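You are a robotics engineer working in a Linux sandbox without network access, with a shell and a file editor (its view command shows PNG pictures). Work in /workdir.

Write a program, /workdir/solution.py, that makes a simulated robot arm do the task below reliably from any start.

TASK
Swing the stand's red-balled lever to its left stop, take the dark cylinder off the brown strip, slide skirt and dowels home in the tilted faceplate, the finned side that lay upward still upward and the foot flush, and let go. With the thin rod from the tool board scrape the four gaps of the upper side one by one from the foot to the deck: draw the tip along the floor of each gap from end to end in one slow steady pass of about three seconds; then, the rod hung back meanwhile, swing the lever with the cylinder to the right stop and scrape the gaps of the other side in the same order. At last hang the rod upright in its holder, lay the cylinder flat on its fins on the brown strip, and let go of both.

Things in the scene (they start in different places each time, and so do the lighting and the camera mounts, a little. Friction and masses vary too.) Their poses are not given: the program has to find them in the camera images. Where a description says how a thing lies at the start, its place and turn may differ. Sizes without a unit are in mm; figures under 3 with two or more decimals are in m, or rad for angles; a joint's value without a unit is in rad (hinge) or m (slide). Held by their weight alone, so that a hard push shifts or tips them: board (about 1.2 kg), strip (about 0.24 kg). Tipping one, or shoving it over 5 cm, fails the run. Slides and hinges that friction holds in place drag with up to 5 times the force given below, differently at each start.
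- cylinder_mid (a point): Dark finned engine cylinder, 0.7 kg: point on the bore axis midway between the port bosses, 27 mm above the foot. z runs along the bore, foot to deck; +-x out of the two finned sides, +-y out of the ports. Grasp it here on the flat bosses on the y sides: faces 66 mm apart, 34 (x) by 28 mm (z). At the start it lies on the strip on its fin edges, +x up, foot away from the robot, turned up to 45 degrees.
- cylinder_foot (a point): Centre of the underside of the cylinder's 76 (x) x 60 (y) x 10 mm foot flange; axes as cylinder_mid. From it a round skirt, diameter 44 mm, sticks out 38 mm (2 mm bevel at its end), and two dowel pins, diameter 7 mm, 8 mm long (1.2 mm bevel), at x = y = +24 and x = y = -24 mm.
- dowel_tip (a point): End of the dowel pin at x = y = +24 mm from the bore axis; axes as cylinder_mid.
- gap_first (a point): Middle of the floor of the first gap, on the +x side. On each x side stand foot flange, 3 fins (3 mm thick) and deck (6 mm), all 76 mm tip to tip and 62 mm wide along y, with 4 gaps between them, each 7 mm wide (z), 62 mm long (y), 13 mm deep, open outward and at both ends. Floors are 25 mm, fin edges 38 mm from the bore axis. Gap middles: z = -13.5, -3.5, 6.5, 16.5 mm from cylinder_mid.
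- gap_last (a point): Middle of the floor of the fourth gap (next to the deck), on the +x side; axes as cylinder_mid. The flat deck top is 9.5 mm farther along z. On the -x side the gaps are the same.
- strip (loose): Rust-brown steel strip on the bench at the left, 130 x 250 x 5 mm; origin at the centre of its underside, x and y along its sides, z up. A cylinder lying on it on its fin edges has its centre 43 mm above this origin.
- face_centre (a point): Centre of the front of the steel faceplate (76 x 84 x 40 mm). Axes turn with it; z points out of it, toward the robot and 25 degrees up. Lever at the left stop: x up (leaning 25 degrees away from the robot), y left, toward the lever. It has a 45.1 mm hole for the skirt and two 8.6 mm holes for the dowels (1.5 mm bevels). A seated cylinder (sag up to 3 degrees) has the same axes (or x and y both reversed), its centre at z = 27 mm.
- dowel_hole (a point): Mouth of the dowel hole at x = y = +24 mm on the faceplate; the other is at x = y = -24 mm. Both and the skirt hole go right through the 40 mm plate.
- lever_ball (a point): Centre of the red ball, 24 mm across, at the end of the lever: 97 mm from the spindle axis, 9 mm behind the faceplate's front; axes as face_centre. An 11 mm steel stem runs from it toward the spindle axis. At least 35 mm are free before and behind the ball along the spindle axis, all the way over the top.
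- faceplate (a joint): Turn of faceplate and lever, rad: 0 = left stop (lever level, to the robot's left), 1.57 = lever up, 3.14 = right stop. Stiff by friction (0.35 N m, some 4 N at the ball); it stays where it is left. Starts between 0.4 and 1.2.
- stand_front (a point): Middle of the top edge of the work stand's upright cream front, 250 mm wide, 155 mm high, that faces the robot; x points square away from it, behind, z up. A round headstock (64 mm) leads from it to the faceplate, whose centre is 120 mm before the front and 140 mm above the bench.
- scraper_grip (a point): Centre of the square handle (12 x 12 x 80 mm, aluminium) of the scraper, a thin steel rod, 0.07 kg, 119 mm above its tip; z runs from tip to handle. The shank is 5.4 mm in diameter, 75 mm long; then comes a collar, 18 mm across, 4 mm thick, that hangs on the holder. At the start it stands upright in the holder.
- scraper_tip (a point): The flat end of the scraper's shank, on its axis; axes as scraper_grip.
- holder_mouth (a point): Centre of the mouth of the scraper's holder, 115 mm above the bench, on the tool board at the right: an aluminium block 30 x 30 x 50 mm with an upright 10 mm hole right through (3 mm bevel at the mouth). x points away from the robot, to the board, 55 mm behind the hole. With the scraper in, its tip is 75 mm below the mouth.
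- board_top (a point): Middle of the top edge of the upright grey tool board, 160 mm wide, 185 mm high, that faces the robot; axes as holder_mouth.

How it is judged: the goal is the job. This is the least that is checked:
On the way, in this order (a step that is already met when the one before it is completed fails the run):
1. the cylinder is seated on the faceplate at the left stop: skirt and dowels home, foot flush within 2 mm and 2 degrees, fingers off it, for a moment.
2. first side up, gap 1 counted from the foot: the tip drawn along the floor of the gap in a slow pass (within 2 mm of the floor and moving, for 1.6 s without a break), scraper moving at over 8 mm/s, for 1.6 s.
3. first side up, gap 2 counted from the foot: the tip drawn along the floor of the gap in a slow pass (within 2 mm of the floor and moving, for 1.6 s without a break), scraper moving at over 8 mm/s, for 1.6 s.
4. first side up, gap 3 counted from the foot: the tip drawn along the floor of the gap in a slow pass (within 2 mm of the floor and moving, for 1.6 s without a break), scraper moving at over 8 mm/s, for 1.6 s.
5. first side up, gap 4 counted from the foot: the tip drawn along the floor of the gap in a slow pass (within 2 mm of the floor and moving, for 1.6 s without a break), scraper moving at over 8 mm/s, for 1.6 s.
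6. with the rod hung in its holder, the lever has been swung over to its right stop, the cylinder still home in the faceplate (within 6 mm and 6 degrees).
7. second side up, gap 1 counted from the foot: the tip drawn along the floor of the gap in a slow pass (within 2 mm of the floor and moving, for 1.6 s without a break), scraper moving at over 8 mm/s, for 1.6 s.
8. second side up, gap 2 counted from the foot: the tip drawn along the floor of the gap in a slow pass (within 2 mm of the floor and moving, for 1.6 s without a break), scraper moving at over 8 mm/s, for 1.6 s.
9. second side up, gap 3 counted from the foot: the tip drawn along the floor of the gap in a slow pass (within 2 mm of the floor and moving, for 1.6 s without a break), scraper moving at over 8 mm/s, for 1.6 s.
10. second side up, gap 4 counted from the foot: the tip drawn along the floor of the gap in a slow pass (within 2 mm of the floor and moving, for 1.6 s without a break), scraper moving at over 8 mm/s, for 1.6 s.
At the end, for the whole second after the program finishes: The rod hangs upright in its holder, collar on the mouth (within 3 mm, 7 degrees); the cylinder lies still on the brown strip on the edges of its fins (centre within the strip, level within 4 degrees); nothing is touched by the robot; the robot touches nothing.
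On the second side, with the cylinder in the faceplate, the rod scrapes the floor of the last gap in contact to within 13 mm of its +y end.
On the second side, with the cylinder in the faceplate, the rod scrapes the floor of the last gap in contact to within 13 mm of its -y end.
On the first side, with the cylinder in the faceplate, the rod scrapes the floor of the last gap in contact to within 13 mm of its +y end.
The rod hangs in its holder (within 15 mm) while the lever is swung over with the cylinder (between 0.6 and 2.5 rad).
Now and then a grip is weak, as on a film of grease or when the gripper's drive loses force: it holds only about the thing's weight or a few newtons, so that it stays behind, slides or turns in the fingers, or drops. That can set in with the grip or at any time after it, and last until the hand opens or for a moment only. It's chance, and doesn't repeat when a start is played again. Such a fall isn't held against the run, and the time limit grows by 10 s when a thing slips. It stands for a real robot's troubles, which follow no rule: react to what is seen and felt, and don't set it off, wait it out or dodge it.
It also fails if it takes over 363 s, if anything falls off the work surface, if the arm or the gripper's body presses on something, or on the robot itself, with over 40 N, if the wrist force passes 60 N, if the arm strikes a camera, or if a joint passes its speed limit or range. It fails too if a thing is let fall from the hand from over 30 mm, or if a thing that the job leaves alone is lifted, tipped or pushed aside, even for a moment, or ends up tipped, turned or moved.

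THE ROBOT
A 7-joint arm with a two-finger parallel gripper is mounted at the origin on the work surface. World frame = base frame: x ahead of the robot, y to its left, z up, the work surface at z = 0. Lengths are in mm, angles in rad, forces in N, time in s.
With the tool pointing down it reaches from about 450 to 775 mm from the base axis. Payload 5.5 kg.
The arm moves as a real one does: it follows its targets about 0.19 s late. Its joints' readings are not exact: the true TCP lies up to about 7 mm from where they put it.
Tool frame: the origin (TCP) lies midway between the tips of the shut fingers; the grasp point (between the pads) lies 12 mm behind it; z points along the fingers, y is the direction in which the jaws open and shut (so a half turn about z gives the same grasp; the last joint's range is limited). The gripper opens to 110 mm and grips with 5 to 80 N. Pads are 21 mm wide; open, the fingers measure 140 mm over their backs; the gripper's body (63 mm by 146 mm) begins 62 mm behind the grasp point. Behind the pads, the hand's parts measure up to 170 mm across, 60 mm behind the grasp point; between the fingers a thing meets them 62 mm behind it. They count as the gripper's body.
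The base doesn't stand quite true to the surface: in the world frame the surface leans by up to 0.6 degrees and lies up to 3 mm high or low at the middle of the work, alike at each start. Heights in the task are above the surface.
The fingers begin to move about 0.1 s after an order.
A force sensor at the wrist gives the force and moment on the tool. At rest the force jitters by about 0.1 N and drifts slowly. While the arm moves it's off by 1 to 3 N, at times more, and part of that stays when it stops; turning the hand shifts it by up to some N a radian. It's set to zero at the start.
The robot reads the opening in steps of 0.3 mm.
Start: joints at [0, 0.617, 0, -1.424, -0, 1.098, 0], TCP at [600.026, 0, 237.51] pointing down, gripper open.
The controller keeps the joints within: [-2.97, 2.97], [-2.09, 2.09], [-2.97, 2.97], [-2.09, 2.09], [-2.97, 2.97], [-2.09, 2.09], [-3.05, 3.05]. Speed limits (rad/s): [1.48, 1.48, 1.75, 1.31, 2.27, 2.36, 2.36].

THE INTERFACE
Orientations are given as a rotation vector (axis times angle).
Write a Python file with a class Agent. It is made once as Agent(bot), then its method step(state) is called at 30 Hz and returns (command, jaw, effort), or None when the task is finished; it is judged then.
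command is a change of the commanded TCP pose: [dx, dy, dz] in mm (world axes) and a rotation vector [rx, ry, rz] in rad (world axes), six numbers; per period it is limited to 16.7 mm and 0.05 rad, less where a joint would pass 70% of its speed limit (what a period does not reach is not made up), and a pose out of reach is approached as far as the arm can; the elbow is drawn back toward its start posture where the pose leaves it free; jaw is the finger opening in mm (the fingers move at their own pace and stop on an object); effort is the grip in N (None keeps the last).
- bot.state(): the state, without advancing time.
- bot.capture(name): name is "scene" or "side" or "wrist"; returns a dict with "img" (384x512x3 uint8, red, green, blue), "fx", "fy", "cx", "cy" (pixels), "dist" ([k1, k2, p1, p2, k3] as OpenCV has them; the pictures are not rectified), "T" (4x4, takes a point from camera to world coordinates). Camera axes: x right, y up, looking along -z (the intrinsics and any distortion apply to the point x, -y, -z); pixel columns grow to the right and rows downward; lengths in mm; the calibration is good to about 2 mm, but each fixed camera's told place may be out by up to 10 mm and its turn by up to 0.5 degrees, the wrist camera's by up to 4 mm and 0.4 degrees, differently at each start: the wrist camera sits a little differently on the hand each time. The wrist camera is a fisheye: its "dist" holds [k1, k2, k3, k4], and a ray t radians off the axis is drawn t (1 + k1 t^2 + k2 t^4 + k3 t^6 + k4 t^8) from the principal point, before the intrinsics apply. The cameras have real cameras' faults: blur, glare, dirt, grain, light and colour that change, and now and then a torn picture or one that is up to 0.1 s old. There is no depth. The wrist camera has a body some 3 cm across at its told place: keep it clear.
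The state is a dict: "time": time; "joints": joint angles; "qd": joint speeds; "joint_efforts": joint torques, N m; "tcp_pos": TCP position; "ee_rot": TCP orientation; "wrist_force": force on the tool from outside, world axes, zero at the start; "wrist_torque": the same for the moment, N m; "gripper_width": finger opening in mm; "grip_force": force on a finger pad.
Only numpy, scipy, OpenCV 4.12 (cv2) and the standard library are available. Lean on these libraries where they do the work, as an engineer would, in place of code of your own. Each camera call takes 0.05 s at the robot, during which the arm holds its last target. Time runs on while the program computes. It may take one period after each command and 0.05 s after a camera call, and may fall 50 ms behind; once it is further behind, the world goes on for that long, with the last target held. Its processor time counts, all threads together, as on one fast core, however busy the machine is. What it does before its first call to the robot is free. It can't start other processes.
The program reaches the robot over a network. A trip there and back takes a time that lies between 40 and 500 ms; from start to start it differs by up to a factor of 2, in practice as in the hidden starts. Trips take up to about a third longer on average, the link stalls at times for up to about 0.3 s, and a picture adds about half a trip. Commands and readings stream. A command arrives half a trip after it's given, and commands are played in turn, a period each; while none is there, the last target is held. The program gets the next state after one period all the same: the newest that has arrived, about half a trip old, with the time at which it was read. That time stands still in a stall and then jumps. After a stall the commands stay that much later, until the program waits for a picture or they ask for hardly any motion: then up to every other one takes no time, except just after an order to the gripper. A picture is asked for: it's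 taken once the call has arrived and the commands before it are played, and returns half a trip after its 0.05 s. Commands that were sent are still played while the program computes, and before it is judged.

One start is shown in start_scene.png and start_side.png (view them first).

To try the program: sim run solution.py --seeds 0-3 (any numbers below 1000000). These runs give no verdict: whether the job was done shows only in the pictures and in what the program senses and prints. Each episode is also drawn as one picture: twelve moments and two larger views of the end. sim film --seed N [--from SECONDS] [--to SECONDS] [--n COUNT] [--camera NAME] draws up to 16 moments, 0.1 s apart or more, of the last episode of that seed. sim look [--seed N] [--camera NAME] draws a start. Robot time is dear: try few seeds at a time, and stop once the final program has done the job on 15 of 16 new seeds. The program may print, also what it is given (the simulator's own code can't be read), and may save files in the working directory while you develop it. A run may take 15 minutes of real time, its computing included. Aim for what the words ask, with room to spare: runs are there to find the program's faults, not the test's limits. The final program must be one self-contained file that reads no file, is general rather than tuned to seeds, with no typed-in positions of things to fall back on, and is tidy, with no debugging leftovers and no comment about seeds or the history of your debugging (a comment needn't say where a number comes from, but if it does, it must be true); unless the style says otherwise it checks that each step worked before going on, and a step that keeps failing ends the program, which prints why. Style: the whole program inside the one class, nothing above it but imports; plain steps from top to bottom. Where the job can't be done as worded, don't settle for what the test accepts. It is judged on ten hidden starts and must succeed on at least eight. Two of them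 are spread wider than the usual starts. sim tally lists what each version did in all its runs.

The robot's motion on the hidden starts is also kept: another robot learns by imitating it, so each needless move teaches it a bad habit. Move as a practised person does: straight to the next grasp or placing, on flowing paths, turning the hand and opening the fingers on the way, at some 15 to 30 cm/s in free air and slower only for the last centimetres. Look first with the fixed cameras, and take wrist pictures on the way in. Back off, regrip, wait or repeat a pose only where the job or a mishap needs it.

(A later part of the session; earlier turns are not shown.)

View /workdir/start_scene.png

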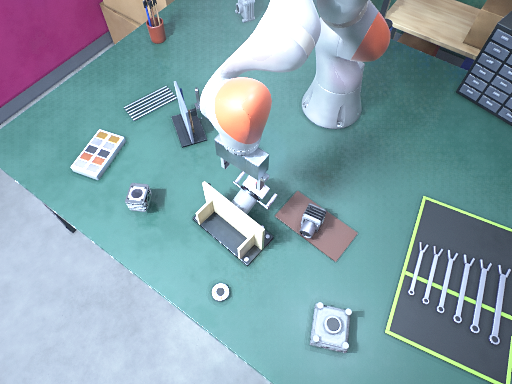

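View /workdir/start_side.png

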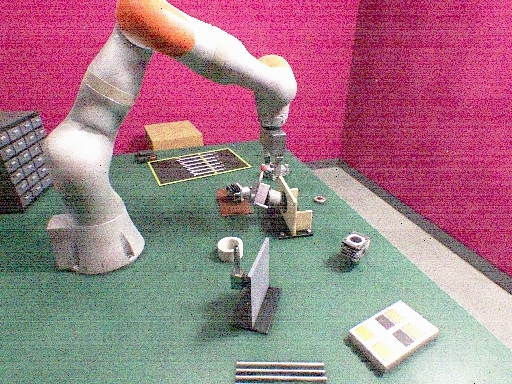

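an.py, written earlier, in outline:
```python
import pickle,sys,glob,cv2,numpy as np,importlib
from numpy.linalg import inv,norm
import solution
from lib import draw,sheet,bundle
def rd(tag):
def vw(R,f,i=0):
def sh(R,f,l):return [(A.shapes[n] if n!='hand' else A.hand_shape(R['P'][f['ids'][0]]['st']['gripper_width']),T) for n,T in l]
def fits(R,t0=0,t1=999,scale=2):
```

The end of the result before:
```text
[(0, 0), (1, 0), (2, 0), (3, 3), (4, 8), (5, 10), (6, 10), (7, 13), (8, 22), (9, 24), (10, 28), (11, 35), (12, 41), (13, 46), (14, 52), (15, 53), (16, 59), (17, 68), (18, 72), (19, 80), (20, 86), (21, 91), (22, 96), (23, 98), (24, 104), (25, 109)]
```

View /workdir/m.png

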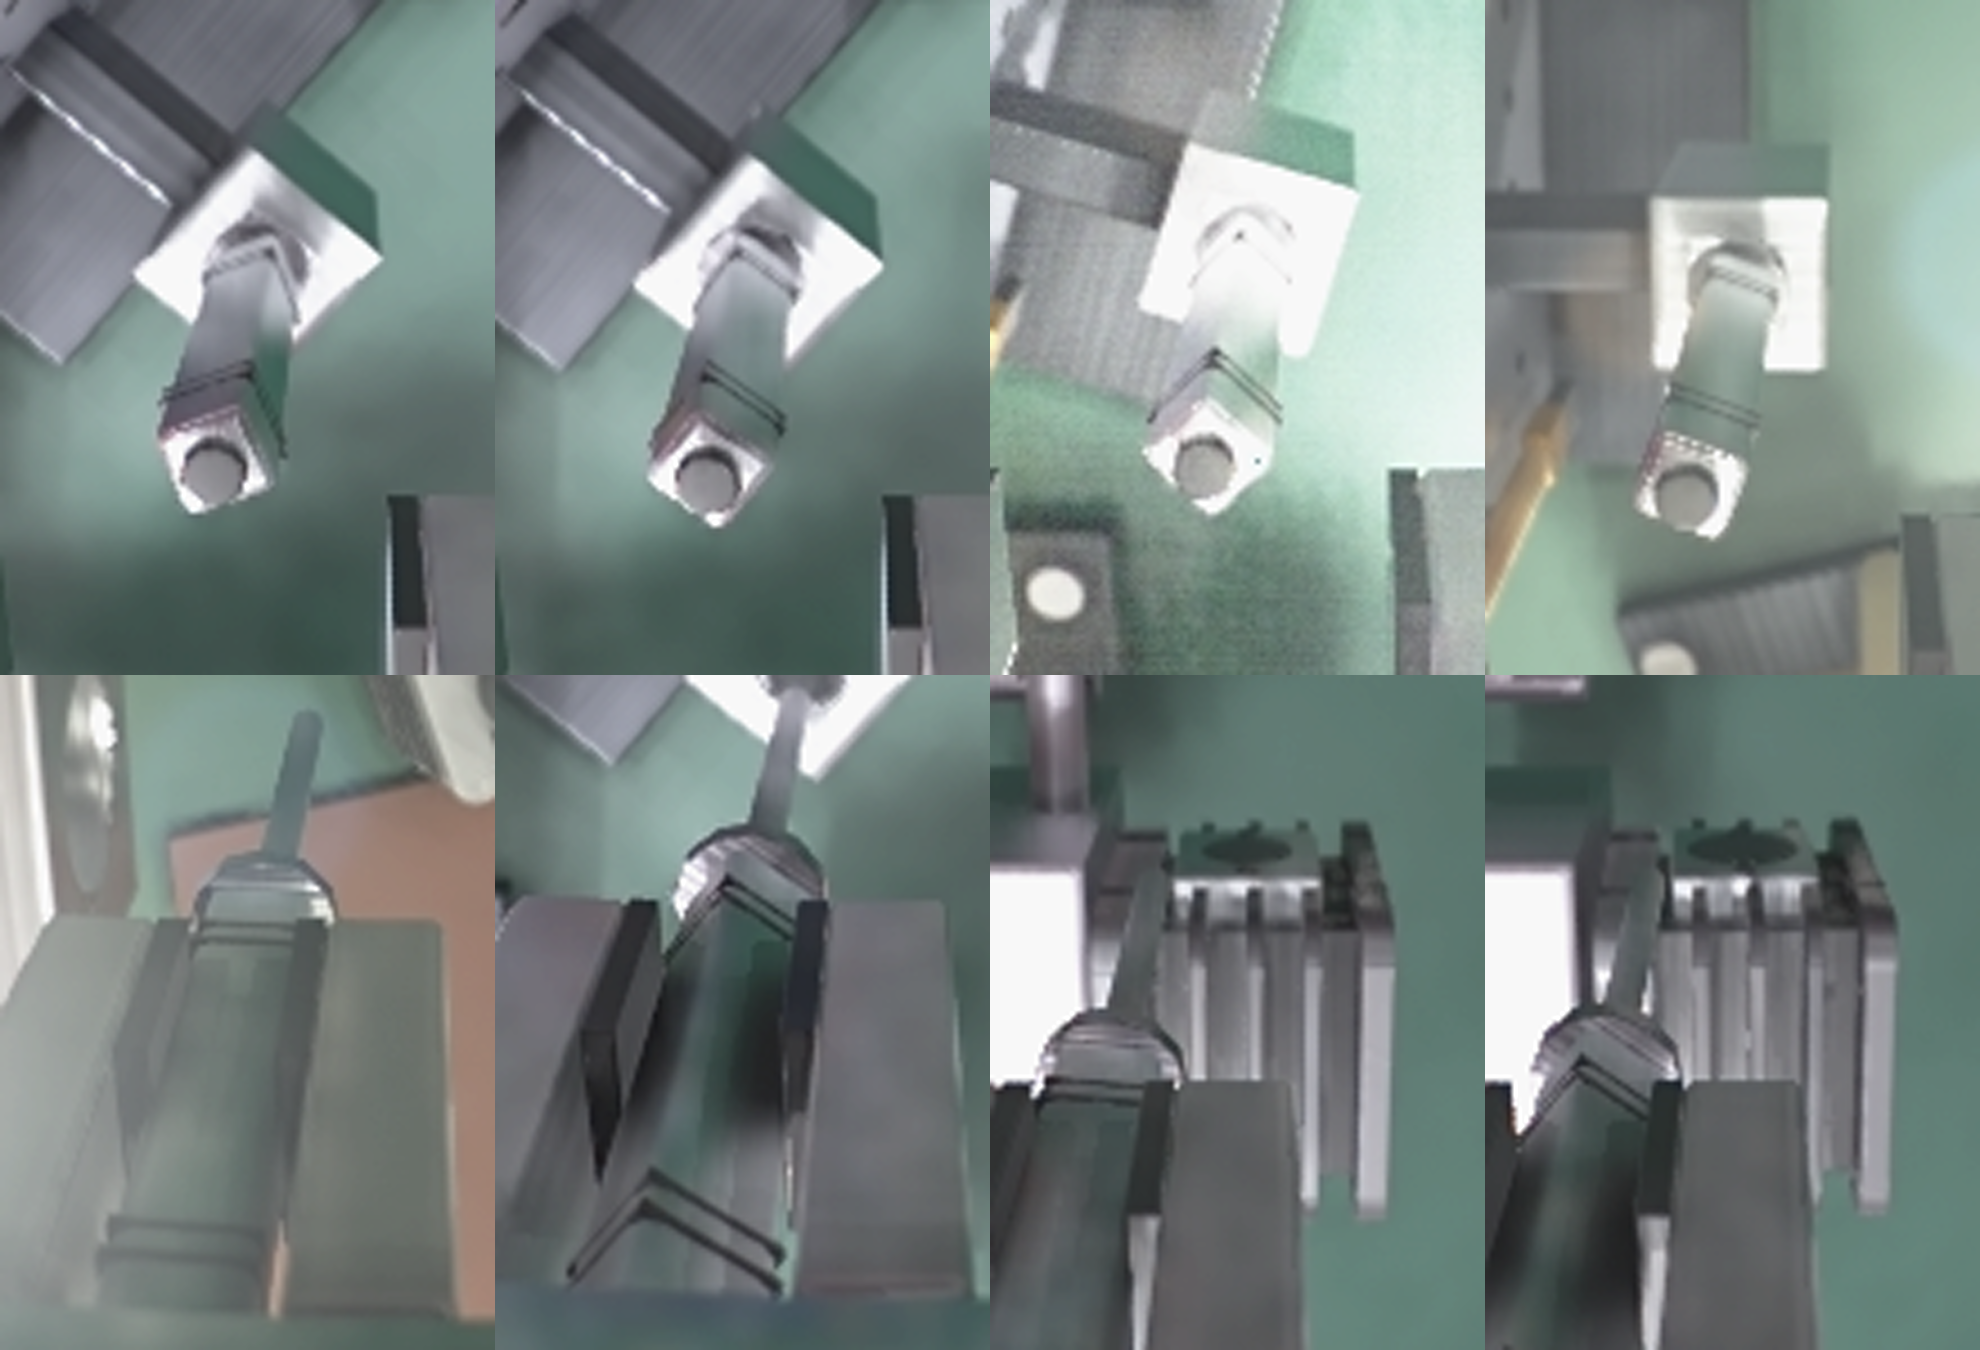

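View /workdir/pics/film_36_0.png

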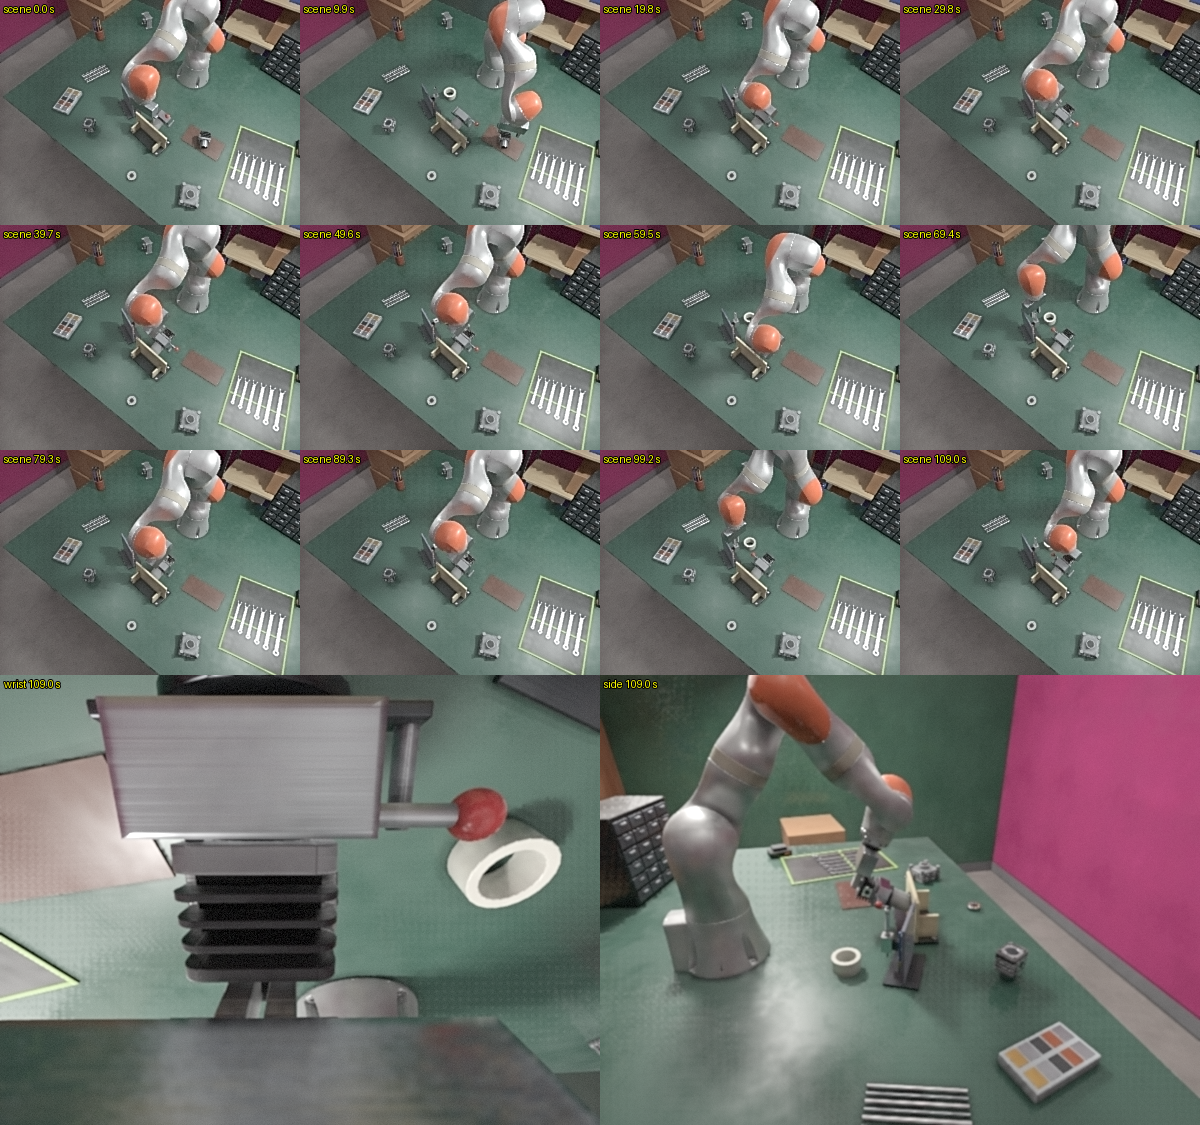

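```bash
cd /workdir; python3 - <<'E'
from an import *
out=[]
for f in glob.glob('d/run_*.pkl')+glob.glob('d/old*.pkl'):
    R=rd(f);F=np.array([norm(x[0]['wrist_force']) for x in R['L']]);t=np.array([x[0]['time'] for x in R['L']])
    print(f,[(round(t[i],1),round(F[i])) for i in range(1,len(F)-1) if F[i]>24 and F[i]==F[max(0,i-20):i+20].max()])
    out+=R['P']
for f in glob.glob('d/s*.pkl'):out+=pickle.load(open(f,'rb'))[0]
sc=[]
for p in out:
    g=cv2.blur(p['img'].astype(np.float32),(5,1));d=abs(g[1:]-g[:-1]).mean((1,2));sc.append((d[3:-3]/(0.5*(d[:-6]+d[6:])+.3)).max())
o=np.argsort(sc)[::-1];print(len(sc),np.array(sc)[o[:20]])
sheet([out[i]['img'][...,::-1] for i in o[:6]],3)
trace(rd(1059680),104.9,106.8,3)
E
cat > t5.py <<'E'
from an import *
a=A;a.Rz=lambda t:a.pose(r=(0,0,t))
P0=dict(h=5.8,r1=86.,r2=89.,r3=149.,r4=152.,top=158.5,cr=4.6,ct=161.,col=9.,c0=75.,c1=79.,sh=2.7,rw=6.1)
def rod(p):
    H=(-p['h'],p['h']);W=(-p['rw'],p['rw'])
    return a.shape([a.box(H,H,(p['c1'],p['top'])),a.post((0,0,p['c0']),(0,0,p['c1']),p['col']),a.post((0,0,0),(0,0,75),p['sh'],rims=(-1,)),a.post((0,0,p['top']),(0,0,p['ct']),p['cr'],rims=(1,))]+[a.box(W,W,(p[k]-.35,p[k]+.35),.6) for k in('r1','r2','r3','r4')])
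G=[];S=rod(P0)
for f in glob.glob('d/run_*.pkl')+glob.glob('d/old*.pkl'):
    R=rd(f);seen=set()
    for F in R['F']:
        if F['things'][0][0]=='rod' and F['ids'][0] not in seen:
            seen.add(F['ids'][0]);v=vw(R,F);v['robot']=sh(R,F,F['others']);T=F['things'][0][1]
            r=[(a.fit([v],lambda q:[(S,a.nudged(T@a.Rz(y),q))],(1,1,.5,.004,.004,.1),(),5)[1],y) for y in np.radians(np.arange(-45,45,10))];T=T@a.Rz(max(r)[1])
            if len(F['others'])>2:print(np.array(r)[:,0])
            G.append(dict(views=[v],sigma=np.array((1,1,.5,.004,.004,.1)),hold=len(F['others'])>2,place=lambda S,q,T=T:[(S,a.nudged(T,q))]))
P=bundle(a,G,rod,P0,list(P0),1.5,8,reach=5)
sheet([draw(a,g['views'][0],g['place'](rod(P),g['q']),scale=5,crop=(450,800)) for g in [g for g in G if g['hold']][:5]+[g for g in G if not g['hold']][::7][:3]],4,'m2.png')
E
python3 t5.py
```

View /workdir/m.png

View /workdir/m2.png

```text
d/run_1045688.pkl []
d/run_1041105.pkl [(np.float64(7.0), 37), (np.float64(63.0), 24), (np.float64(66.8), 45)]
d/run_1059680.pkl [(np.float64(5.9), 31), (np.float64(66.6), 32)]
d/run_1059157.pkl []
d/old_1059157_1799227103.pkl [(np.float64(7.5), 31)]
d/old_1041105_1799227103.pkl [(np.float64(4.4), 39), (np.float64(7.0), 38)]
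d/old_1059157_1799226962.pkl [(np.float64(8.7), 33), (np.float64(80.9), 26), (np.float64(85.3), 38)]
d/old_1045688_1799227103.pkl [(np.float64(5.2), 27), (np.float64(8.0), 38), (np.float64(21.3), 24)]
223 [7.2  6.64 6.37 5.05 4.76 4.7  4.64 4.52 4.44 4.28 4.26 4.26 4.25 4.22 4.19 4.12 4.12 4.12 4.08 4.05]
104.92 [-413.58  -53.47 -333.22] err [ 0.02  0.   -0.26] F [-0.22  0.24  0.16] M [ 0.01 -0.6   0.01] w90.1 g0
105.03 [-413.58  -53.47 -333.22] err [ 0.01  0.   -0.08] F [-0.34  0.07  0.02] M [ 0.01 -0.6   0.01] w89.4 g0
105.12 [-413.58  -53.47 -333.22] err [ 0.01  0.   -0.02] F [-0.24  0.38 -0.3 ] M [-0.07 -0.6  -0.03] w65.8 g80
105.22 [-413.01  -53.47 -333.3 ] err [-0.55  0.01  0.06] F [ 0.05  0.19 -0.82] M [-0.01 -0.56 -0.01] w65.8 g80
105.33 [-411.85  -53.47 -333.42] err [-1.7   0.01  0.19] F [ 0.23  0.34 -0.71] M [-0.03 -0.49 -0.03] w65.8 g80
105.42 [-410.14  -53.47 -333.55] err [-3.34  0.01  0.31] F [-2.68  0.41  1.39] M [-0.   -1.06 -0.  ] w65.8 g80
105.53 [-407.66  -53.46 -333.64] err [-5.33 -0.01  0.38] F [-4.37  0.09  3.4 ] M [ 0.05 -1.34  0.02] w65.8 g80
105.62 [-404.05  -53.46 -333.74] err [-7.76 -0.    0.43] F [-3.75  0.29  4.98] M [ 0.04 -1.24  0.01] w65.8 g80
105.72 [-399.18  -53.45 -333.83] err [-10.82   0.     0.52] F [-3.65  0.17  6.37] M [ 0.01 -1.16  0.01] w65.8 g80
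105.83 [-394.18  -53.44 -333.93] err [-13.25  -0.     0.54] F [-3.77 -0.12  7.3 ] M [ 0.02 -1.12  0.01] w65.8 g80
105.92 [-389.19  -53.43 -334.02] err [-14.61  -0.01   0.54] F [-3.52  0.22  7.27] M [ 0.02 -1.1   0.02] w65.8 g80
106.03 [-384.19  -53.42 -334.12] err [-15.16  -0.01   0.52] F [-3.64  0.47  6.9 ] M [ 0.02 -1.1   0.  ] w65.8 g80
106.12 [-379.19  -53.42 -334.21] err [-15.35  -0.01   0.51] F [-2.82 -0.06  7.02] M [ 0.03 -1.08  0.01] w65.8 g80
106.22 [-374.19  -53.41 -334.3 ] err [-15.42  -0.02   0.49] F [-2.81 -0.47  6.49] M [ 0.01 -1.09  0.01] w65.8 g80
106.33 [-370.69  -53.4  -334.37] err [-13.95  -0.02   0.47] F [-3.4  -0.06  7.44] M [ 0.03 -1.09  0.02] w65.8 g80
106.42 [-367.83  -53.11 -334.11] err [-11.93  -0.32   0.25] F [-3.67 -0.05  6.82] M [ 0.02 -1.09  0.02] w65.8 g80
106.53 [-361.64  -49.76 -331.22] err [-14.77  -3.9   -1.14] F [-2.1  -0.27  7.23] M [ 0.03 -1.03 -0.  ] w65.8 g80
106.62 [-357.27  -39.32 -322.83] err [-19.99 -14.97  -4.53] F [-3.11 -0.21  7.05] M [ 0.05 -1.12  0.01] w65.8 g80
106.72 [-360.91  -21.17 -309.21] err [-19.15 -33.22  -8.94] F [-4.48 -0.88  7.45] M [ 0.14 -1.17  0.02] w65.8 g80
[0.52 0.54 0.55 0.59 0.64 0.63 0.58 0.59 0.55]
[0.6  0.53 0.47 0.47 0.43 0.38 0.46 0.55 0.59]
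[0.69 0.71 0.69 0.69 0.7  0.67 0.66 0.56 0.62]
[0.61 0.61 0.61 0.62 0.7  0.73 0.72 0.68 0.63]
[0.57 0.51 0.49 0.51 0.52 0.57 0.64 0.68 0.66]
[0.63 0.62 0.54 0.53 0.56 0.56 0.57 0.58 0.66]
0 score 0.671 0.59
1 score 0.711 0.62
2 score 0.72 0.61
3 score 0.721 0.61
4 score 0.722 0.61
5 score 0.721 0.6
6 score 0.72 0.61
7 score 0.721 0.61
h=5.83(0.04), r1=86.99(0.38), r2=87.10(0.38), r3=147.85(0.25), r4=152.81(0.61), top=157.15(0.58), cr=4.20(0.23), ct=160.36(0.72), col=8.78(0.07), c0=73.98(0.44), c1=78.48(0.35), sh=2.47(0.07), rw=6.07(0.08)
```

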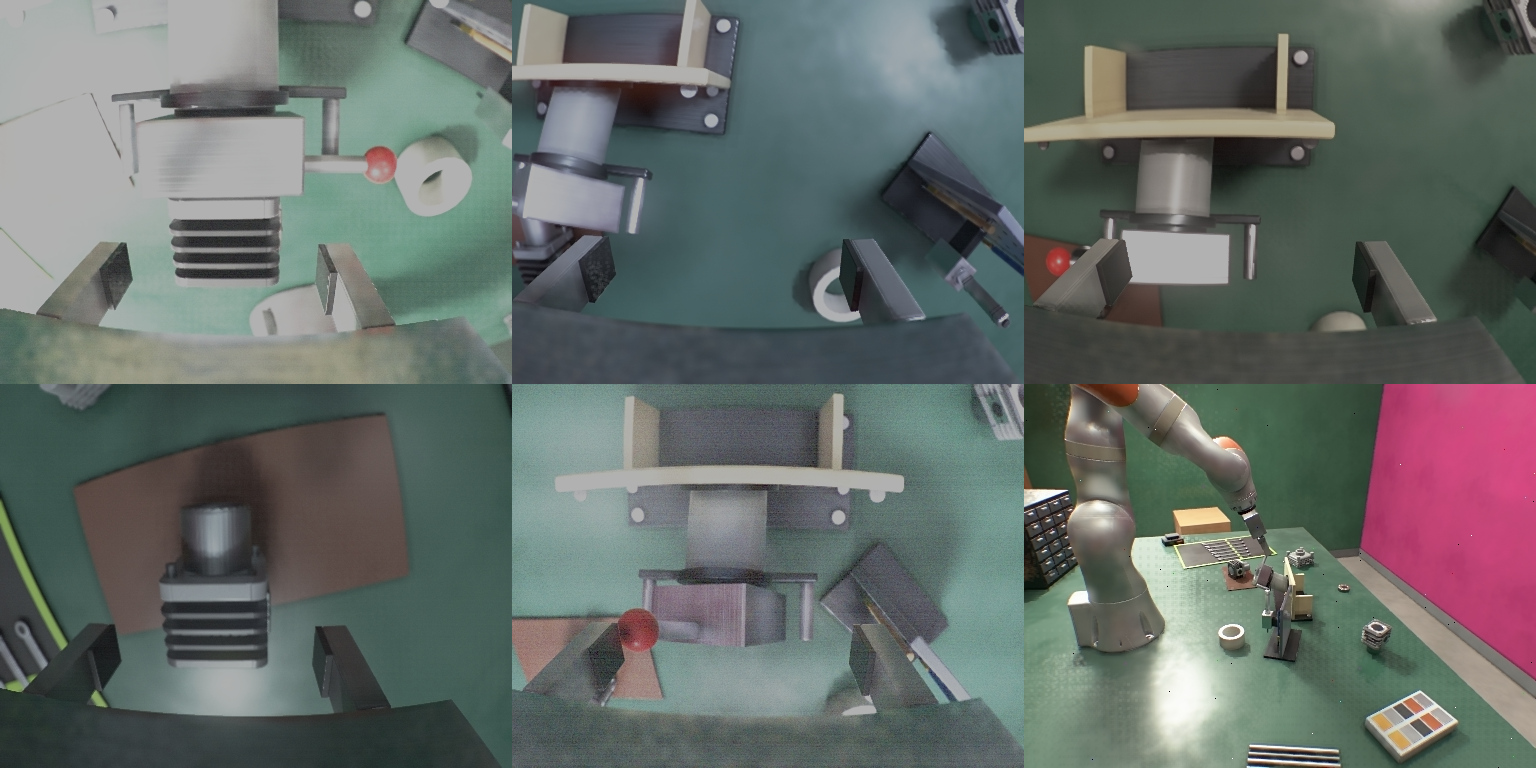

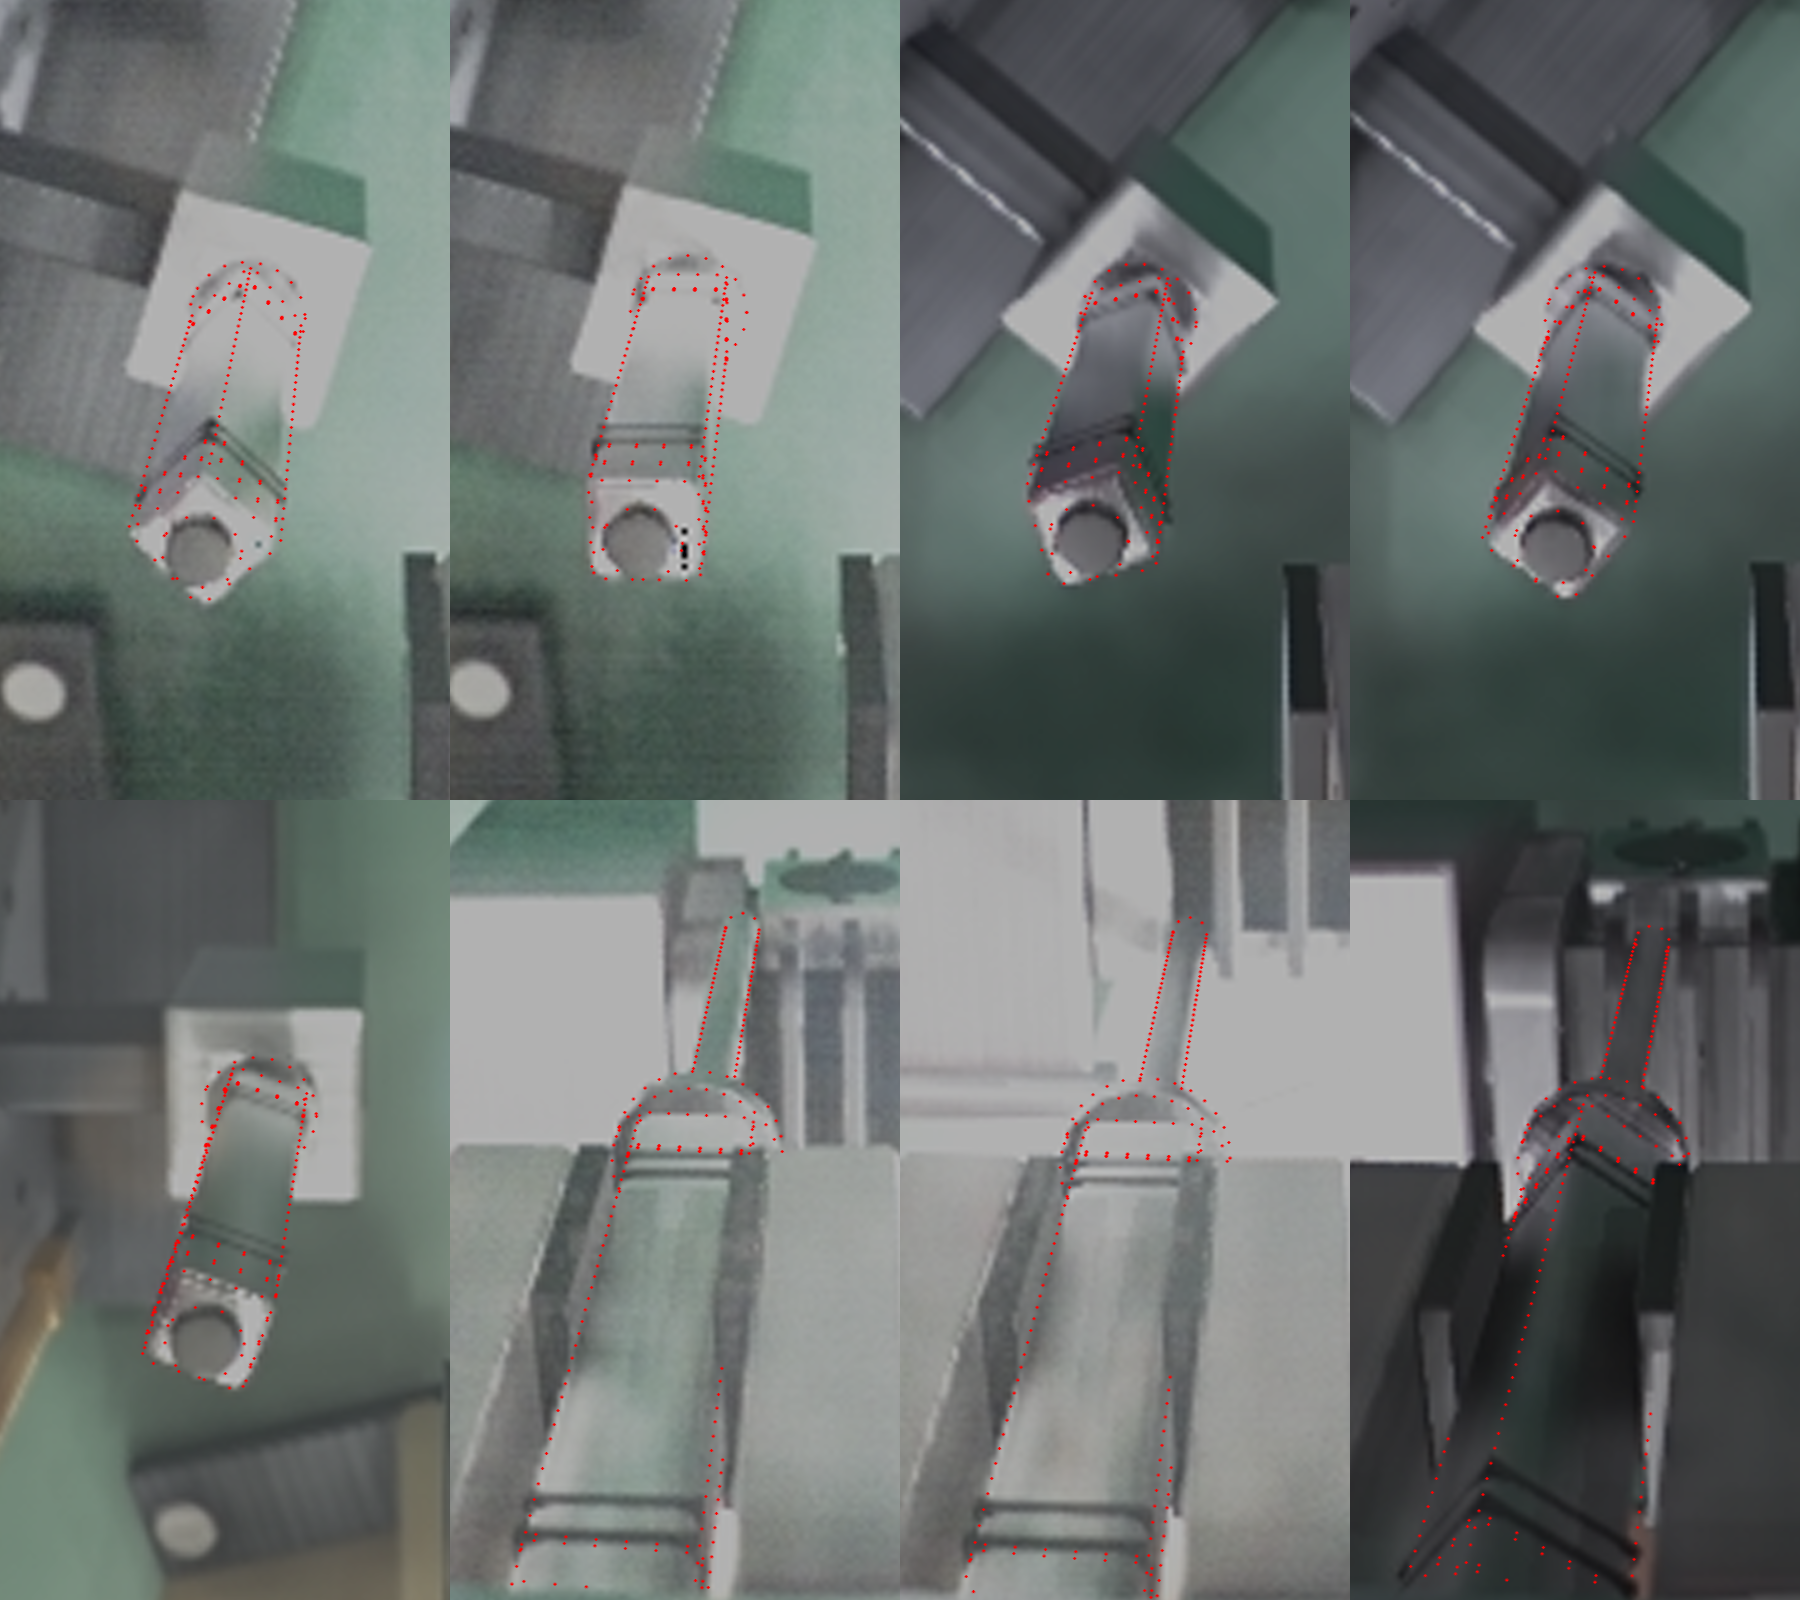

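```bash
cd /workdir; sed -i 's/r1=86.,r2=89.,r3=149.,r4=152./r1=91.,r2=95.,r3=143.,r4=147./' t5.py; python3 t5.py; python3 - <<'E'
from an import *
trace(rd('d/old_1041105_1799227103.pkl'),3.6,5,2)
trace(rd(1041105),66,67.2,1)
E
cat > t6.py <<'E'
from an import *
a=A
P0=dict(x=38,y=31,fy=30,c=8,t=1.5,f0=-27,f1=-17,d0=20,d1=26,sk=22,se=-65,sr=20.3,fx=38,dy=31,b=17,bz=14,by=33)
def cyl(p):
    X=(-p['x'],p['x']);Y=(-p['y'],p['y'])
    parts=[a.box((-p['fx'],p['fx']),(-p['fy'],p['fy']),(p['f0'],p['f1']),corner=p['c']),a.box(X,(-p['dy'],p['dy']),(p['d0'],p['d1']),corner=p['c'])]+[a.box(X,Y,(z-p['t'],z+p['t']),corner=p['c']) for z in(-8.5,1.5,11.5)]
    parts+=[a.box((-25,25),(-25,25),(-17,20),0),a.box((-p['b'],p['b']),(-p['by'],p['by']),(-p['bz'],p['bz']),.5),a.post((0,0,-63),(0,0,-27),p['sk'],rims=()),a.post((0,0,p['se']),(0,0,-63),p['sr'],rims=(-1,))]
    parts+=[a.post((s*24,s*24,-35),(s*24,s*24,-27),3.5,.5,rims=(-1,)) for s in(-1,1)]
    return a.shape(parts)
G=[]
for f in glob.glob('d/run_*.pkl')+glob.glob('d/old*.pkl'):
    R=rd(f);best={}
    for F in R['F']:
        i=F['ids'][0]
        if F['things'][0][0]=='cylinder' and R['P'][i]['name']=='wrist' and F['score']>max(.55,best.get(i,{'score':0})['score']):best[i]=F
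    for F in best.values():
        v=vw(R,F);v['robot']=sh(R,F,F['others']);T=F['things'][0][1]
        G.append(dict(views=[v],sigma=np.array((1,1,1,.01,.01,.01)),place=lambda S,q,T=T:[(S,a.nudged(T,q))]))
P=bundle(a,G,cyl,P0,[k for k in P0 if k!='c'],.7,6,reach=4);print(len(G))
E
python3 t6.py
```

```text
[0.5  0.53 0.52 0.55 0.6  0.62 0.59 0.6  0.55]
[0.57 0.53 0.48 0.47 0.45 0.47 0.52 0.56 0.59]
[0.66 0.68 0.7  0.69 0.7  0.62 0.64 0.6  0.6 ]
[0.65 0.57 0.63 0.62 0.71 0.73 0.73 0.72 0.64]
[0.61 0.48 0.49 0.5  0.48 0.54 0.67 0.7  0.67]
[0.65 0.64 0.56 0.54 0.54 0.55 0.58 0.61 0.66]
0 score 0.711 0.59
1 score 0.727 0.61
2 score 0.725 0.6
3 score 0.728 0.6
4 score 0.729 0.6
5 score 0.729 0.59
6 score 0.728 0.59
7 score 0.728 0.59
h=5.95(0.04), r1=91.53(0.37), r2=93.99(0.36), r3=142.32(0.25), r4=146.29(0.24), top=157.44(0.60), cr=4.32(0.21), ct=161.17(0.69), col=8.83(0.07), c0=74.11(0.43), c1=78.70(0.36), sh=2.46(0.07), rw=6.08(0.06)
3.62 [ 170.44  364.02 -393.18] err [ -1.29   0.52 -28.46] F [-3.54  2.52  1.31] M [-0.71 -0.11 -0.03] w50.1 g0
3.69 [ 170.44  364.02 -391.88] err [ -0.79   0.38 -21.7 ] F [-3.57  2.34  0.5 ] M [-0.7  -0.1  -0.01] w50.1 g0
3.75 [ 170.44  364.02 -391.58] err [ -0.47   0.25 -15.72] F [-3.02  2.51  1.12] M [-0.71 -0.1  -0.02] w50.1 g0
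3.82 [ 170.44  364.02 -391.58] err [-0.25  0.14 -9.89] F [-2.97  3.12  0.69] M [-0.7  -0.11 -0.01] w50.1 g0
3.89 [ 170.44  364.02 -391.58] err [-0.12  0.06 -5.26] F [-3.05  2.77  1.25] M [-0.71 -0.12 -0.01] w50.1 g0
3.95 [ 170.44  364.02 -391.58] err [-0.07  0.02 -3.  ] F [-2.84  2.41  0.96] M [-0.71 -0.1  -0.  ] w50.1 g0
4.02 [ 170.44  364.02 -391.58] err [-0.03  0.01 -1.54] F [-2.79  2.    0.57] M [-0.7  -0.1  -0.02] w50.1 g0
4.09 [ 170.44  364.02 -391.58] err [-0.02 -0.01 -0.68] F [-2.97  2.35  0.25] M [-0.7  -0.1  -0.02] w50.1 g0
4.30 [ 170.44  364.02 -391.58] err [-0.01 -0.   -0.07] F [-3.    2.41  0.04] M [-0.71 -0.1  -0.01] w40.7 g0
4.36 [ 170.44  364.02 -391.58] err [-0.02 -0.17 -0.03] F [ -3.54 -37.93  -9.04] M [ 4.5   0.02 -0.05] w22.6 g51
4.43 [ 170.63  364.05 -391.48] err [-0.2  -0.5  -0.13] F [-3.58 -6.1  -2.89] M [ 0.87 -0.23 -0.02] w22.6 g50
4.49 [ 171.57  364.11 -390.95] err [-1.14 -0.57 -0.66] F [-3.8  -6.39 -2.95] M [ 0.95 -0.26 -0.03] w22.6 g50
4.57 [ 173.25  364.16 -389.98] err [-2.82 -0.63 -1.63] F [-3.96 -6.34 -3.29] M [ 0.93 -0.27 -0.02] w22.6 g50
4.62 [ 175.64  364.22 -388.52] err [-5.2  -0.67 -3.08] F [-4.96 -6.69 -4.15] M [ 1.   -0.43 -0.04] w22.6 g50
4.69 [ 178.71  364.27 -386.52] err [-8.19 -0.68 -5.02] F [-10.02  -7.82  -8.97] M [ 1.17 -1.36 -0.05] w22.6 g50
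4.76 [ 182.4   364.31 -383.89] err [-11.36  -0.7   -7.36] F [-10.23  -8.84  -9.37] M [ 1.38 -1.38 -0.05] w22.6 g50
4.83 [ 186.62  364.34 -380.55] err [-14.34  -0.72  -9.99] F [-10.08  -9.44  -9.62] M [ 1.54 -1.42 -0.06] w22.6 g50
4.89 [ 190.97  364.37 -376.68] err [-16.72  -0.75 -12.69] F [-10.04 -10.59 -11.29] M [ 1.75 -1.42 -0.07] w22.6 g50
4.96 [ 195.07  364.39 -372.56] err [-18.29  -0.75 -15.18] F [ -9.93 -11.67 -12.35] M [ 1.93 -1.49 -0.07] w22.6 g50
66.01 [  25.72  364.41 -302.22] err [-0.24 -0.2  -1.43] F [ -6.97  -4.19 -12.42] M [ 0.59 -0.57 -0.02] w22.6 g50
66.04 [  25.72  364.41 -302.11] err [-0.24 -0.2  -1.48] F [ -7.02  -4.24 -12.74] M [ 0.6  -0.59 -0.02] w22.6 g50
66.08 [  25.73  364.41 -302.  ] err [-0.24 -0.2  -1.54] F [ -7.04  -4.17 -12.6 ] M [ 0.62 -0.58 -0.02] w22.6 g50
66.11 [  25.73  364.41 -301.88] err [-0.24 -0.2  -1.58] F [ -7.06  -4.06 -12.45] M [ 0.61 -0.58 -0.03] w22.6 g50
66.13 [  25.73  364.41 -301.77] err [-0.25 -0.2  -1.64] F [ -6.91  -4.48 -12.46] M [ 0.61 -0.59 -0.02] w22.6 g50
66.17 [  25.73  364.41 -301.66] err [-0.25 -0.2  -1.64] F [ -7.21  -4.5  -12.55] M [ 0.6  -0.57 -0.02] w22.6 g50
66.20 [  25.74  364.41 -301.54] err [-0.25 -0.2  -1.68] F [ -7.19  -4.58 -12.44] M [ 0.61 -0.58 -0.01] w22.6 g50
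66.23 [  25.74  364.41 -301.43] err [-0.25 -0.2  -1.69] F [ -7.28  -4.39 -12.66] M [ 0.61 -0.59 -0.02] w22.6 g50
66.27 [  25.74  364.41 -301.32] err [-0.25 -0.2  -1.71] F [ -7.25  -4.65 -12.63] M [ 0.61 -0.59 -0.03] w22.6 g50
66.30 [  25.74  364.41 -301.2 ] err [-0.26 -0.2  -1.72] F [ -7.03  -4.42 -12.56] M [ 0.61 -0.59 -0.01] w22.6 g50
66.34 [  25.75  364.41 -301.09] err [-0.25 -0.2  -1.69] F [ -6.93  -4.33 -12.39] M [ 0.61 -0.61 -0.01] w22.6 g50
66.38 [  25.75  364.41 -300.98] err [-0.26 -0.2  -1.69] F [ -6.91  -4.43 -12.35] M [ 0.61 -0.6  -0.02] w22.6 g50
66.40 [  25.76  364.41 -300.86] err [-0.26 -0.2  -1.72] F [ -6.99  -4.48 -12.33] M [ 0.6  -0.61 -0.02] w22.6 g50
66.43 [  25.76  364.41 -300.75] err [-0.27 -0.2  -1.72] F [ -7.23  -4.39 -12.45] M [ 0.61 -0.61 -0.02] w22.6 g50
66.47 [  25.76  364.41 -300.64] err [-0.27 -0.19 -1.76] F [ -7.21  -5.65 -18.53] M [ 0.89 -0.62 -0.03] w22.6 g50
66.51 [  25.77  364.41 -300.53] err [-0.27 -0.18 -1.84] F [ -7.52  -6.41 -20.79] M [ 1.03 -0.64 -0.04] w22.6 g50
66.54 [  25.73  364.41 -301.3 ] err [-0.23 -0.18 -1.04] F [ -7.37  -7.11 -23.54] M [ 1.18 -0.62 -0.04] w22.6 g50
66.58 [  25.73  364.41 -301.3 ] err [-0.23 -0.17 -1.01] F [ -7.47  -7.78 -26.02] M [ 1.31 -0.65 -0.04] w22.6 g50
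66.61 [  25.73  364.41 -301.3 ] err [-0.23 -0.17 -0.97] F [ -7.45  -8.63 -28.73] M [ 1.47 -0.65 -0.04] w22.6 g50
66.63 [  25.73  364.41 -301.3 ] err [-0.23 -0.16 -0.95] F [ -7.57  -9.1  -30.64] M [ 1.57 -0.64 -0.04] w22.6 g50
66.67 [  25.73  364.41 -301.3 ] err [-0.23 -0.15 -0.91] F [ -7.65 -10.08 -33.62] M [ 1.75 -0.66 -0.06] w22.6 g50
66.71 [  25.73  364.41 -301.3 ] err [-0.22 -0.15 -0.88] F [ -7.86 -11.05 -36.65] M [ 1.89 -0.67 -0.05] w22.6 g50
66.74 [  25.73  364.41 -301.3 ] err [-0.22 -0.15 -0.85] F [ -7.84 -11.7  -39.06] M [ 2.05 -0.67 -0.05] w22.6 g50
66.77 [  25.73  364.41 -301.3 ] err [-0.22 -0.14 -0.83] F [ -7.88 -12.2  -41.18] M [ 2.15 -0.68 -0.05] w22.6 g50
66.80 [  25.73  364.41 -301.3 ] err [-0.22 -0.13 -0.81] F [ -7.87 -12.73 -42.7 ] M [ 2.27 -0.69 -0.06] w22.6 g50
66.84 [  25.73  364.41 -301.3 ] err [-0.22 -0.17 -0.84] F [ -7.94 -12.65 -39.89] M [ 2.22 -0.67 -0.06] w22.6 g50
66.87 [  25.73  364.41 -301.3 ] err [-0.23 -0.17 -0.85] F [ -7.62 -12.11 -38.08] M [ 2.14 -0.66 -0.04] w22.6 g50
66.90 [  25.73  364.41 -301.3 ] err [-0.16 -0.06 -0.53] F [-2.65  2.04  1.06] M [-0.67 -0.09 -0.01] w27.5 g0
66.94 [  25.73  364.41 -301.47] err [-0.03  0.01  0.09] F [-2.65  2.44  0.15] M [-0.7  -0.11 -0.  ] w39.0 g0
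66.97 [  25.73  364.41 -301.98] err [-0.01  0.01  0.71] F [-2.92  2.52  0.17] M [-0.7  -0.12 -0.02] w44.5 g0
67.01 [  25.73  364.41 -303.  ] err [-0.   -0.    1.75] F [-3.11  2.41 -0.14] M [-0.7  -0.12 -0.  ] w47.3 g0
67.03 [  25.73  364.41 -304.7 ] err [-0.   -0.    3.46] F [-3.02  2.53 -0.24] M [-0.69 -0.11 -0.02] w48.4 g0
67.07 [  25.7   364.38 -307.21] err [0.03 0.05 5.98] F [-2.9   2.49 -0.14] M [-0.7  -0.11 -0.01] w49.1 g0
67.11 [  25.6   364.31 -310.61] err [0.13 0.22 9.49] F [-2.96  2.6  -0.13] M [-0.71 -0.1  -0.02] w49.8 g0
67.13 [  25.33  364.24 -314.93] err [ 0.4   0.55 14.12] F [-2.93  2.48 -0.16] M [-0.69 -0.11 -0.01] w49.8 g0
67.17 [  24.8   364.22 -319.86] err [ 0.93  1.08 19.67] F [-2.96  2.63 -0.13] M [-0.71 -0.11 -0.01] w49.8 g0
0 score 0.796 0.63
1 score 0.82 0.65
2 score 0.821 0.65
3 score 0.821 0.65
4 score 0.821 0.66
5 score 0.821 0.66
x=38.15(0.24), y=30.77(0.18), fy=30.27(0.15), t=1.67(0.04), f0=-27.02(0.17), f1=-16.97(0.20), d0=19.83(0.14), d1=25.66(0.16), sk=21.81(0.07), se=-65.50(0.15), sr=20.78(0.29), fx=37.97(0.35), dy=30.90(0.36), b=16.96(0.60), bz=13.76(0.39), by=33.11(0.19)
19
```

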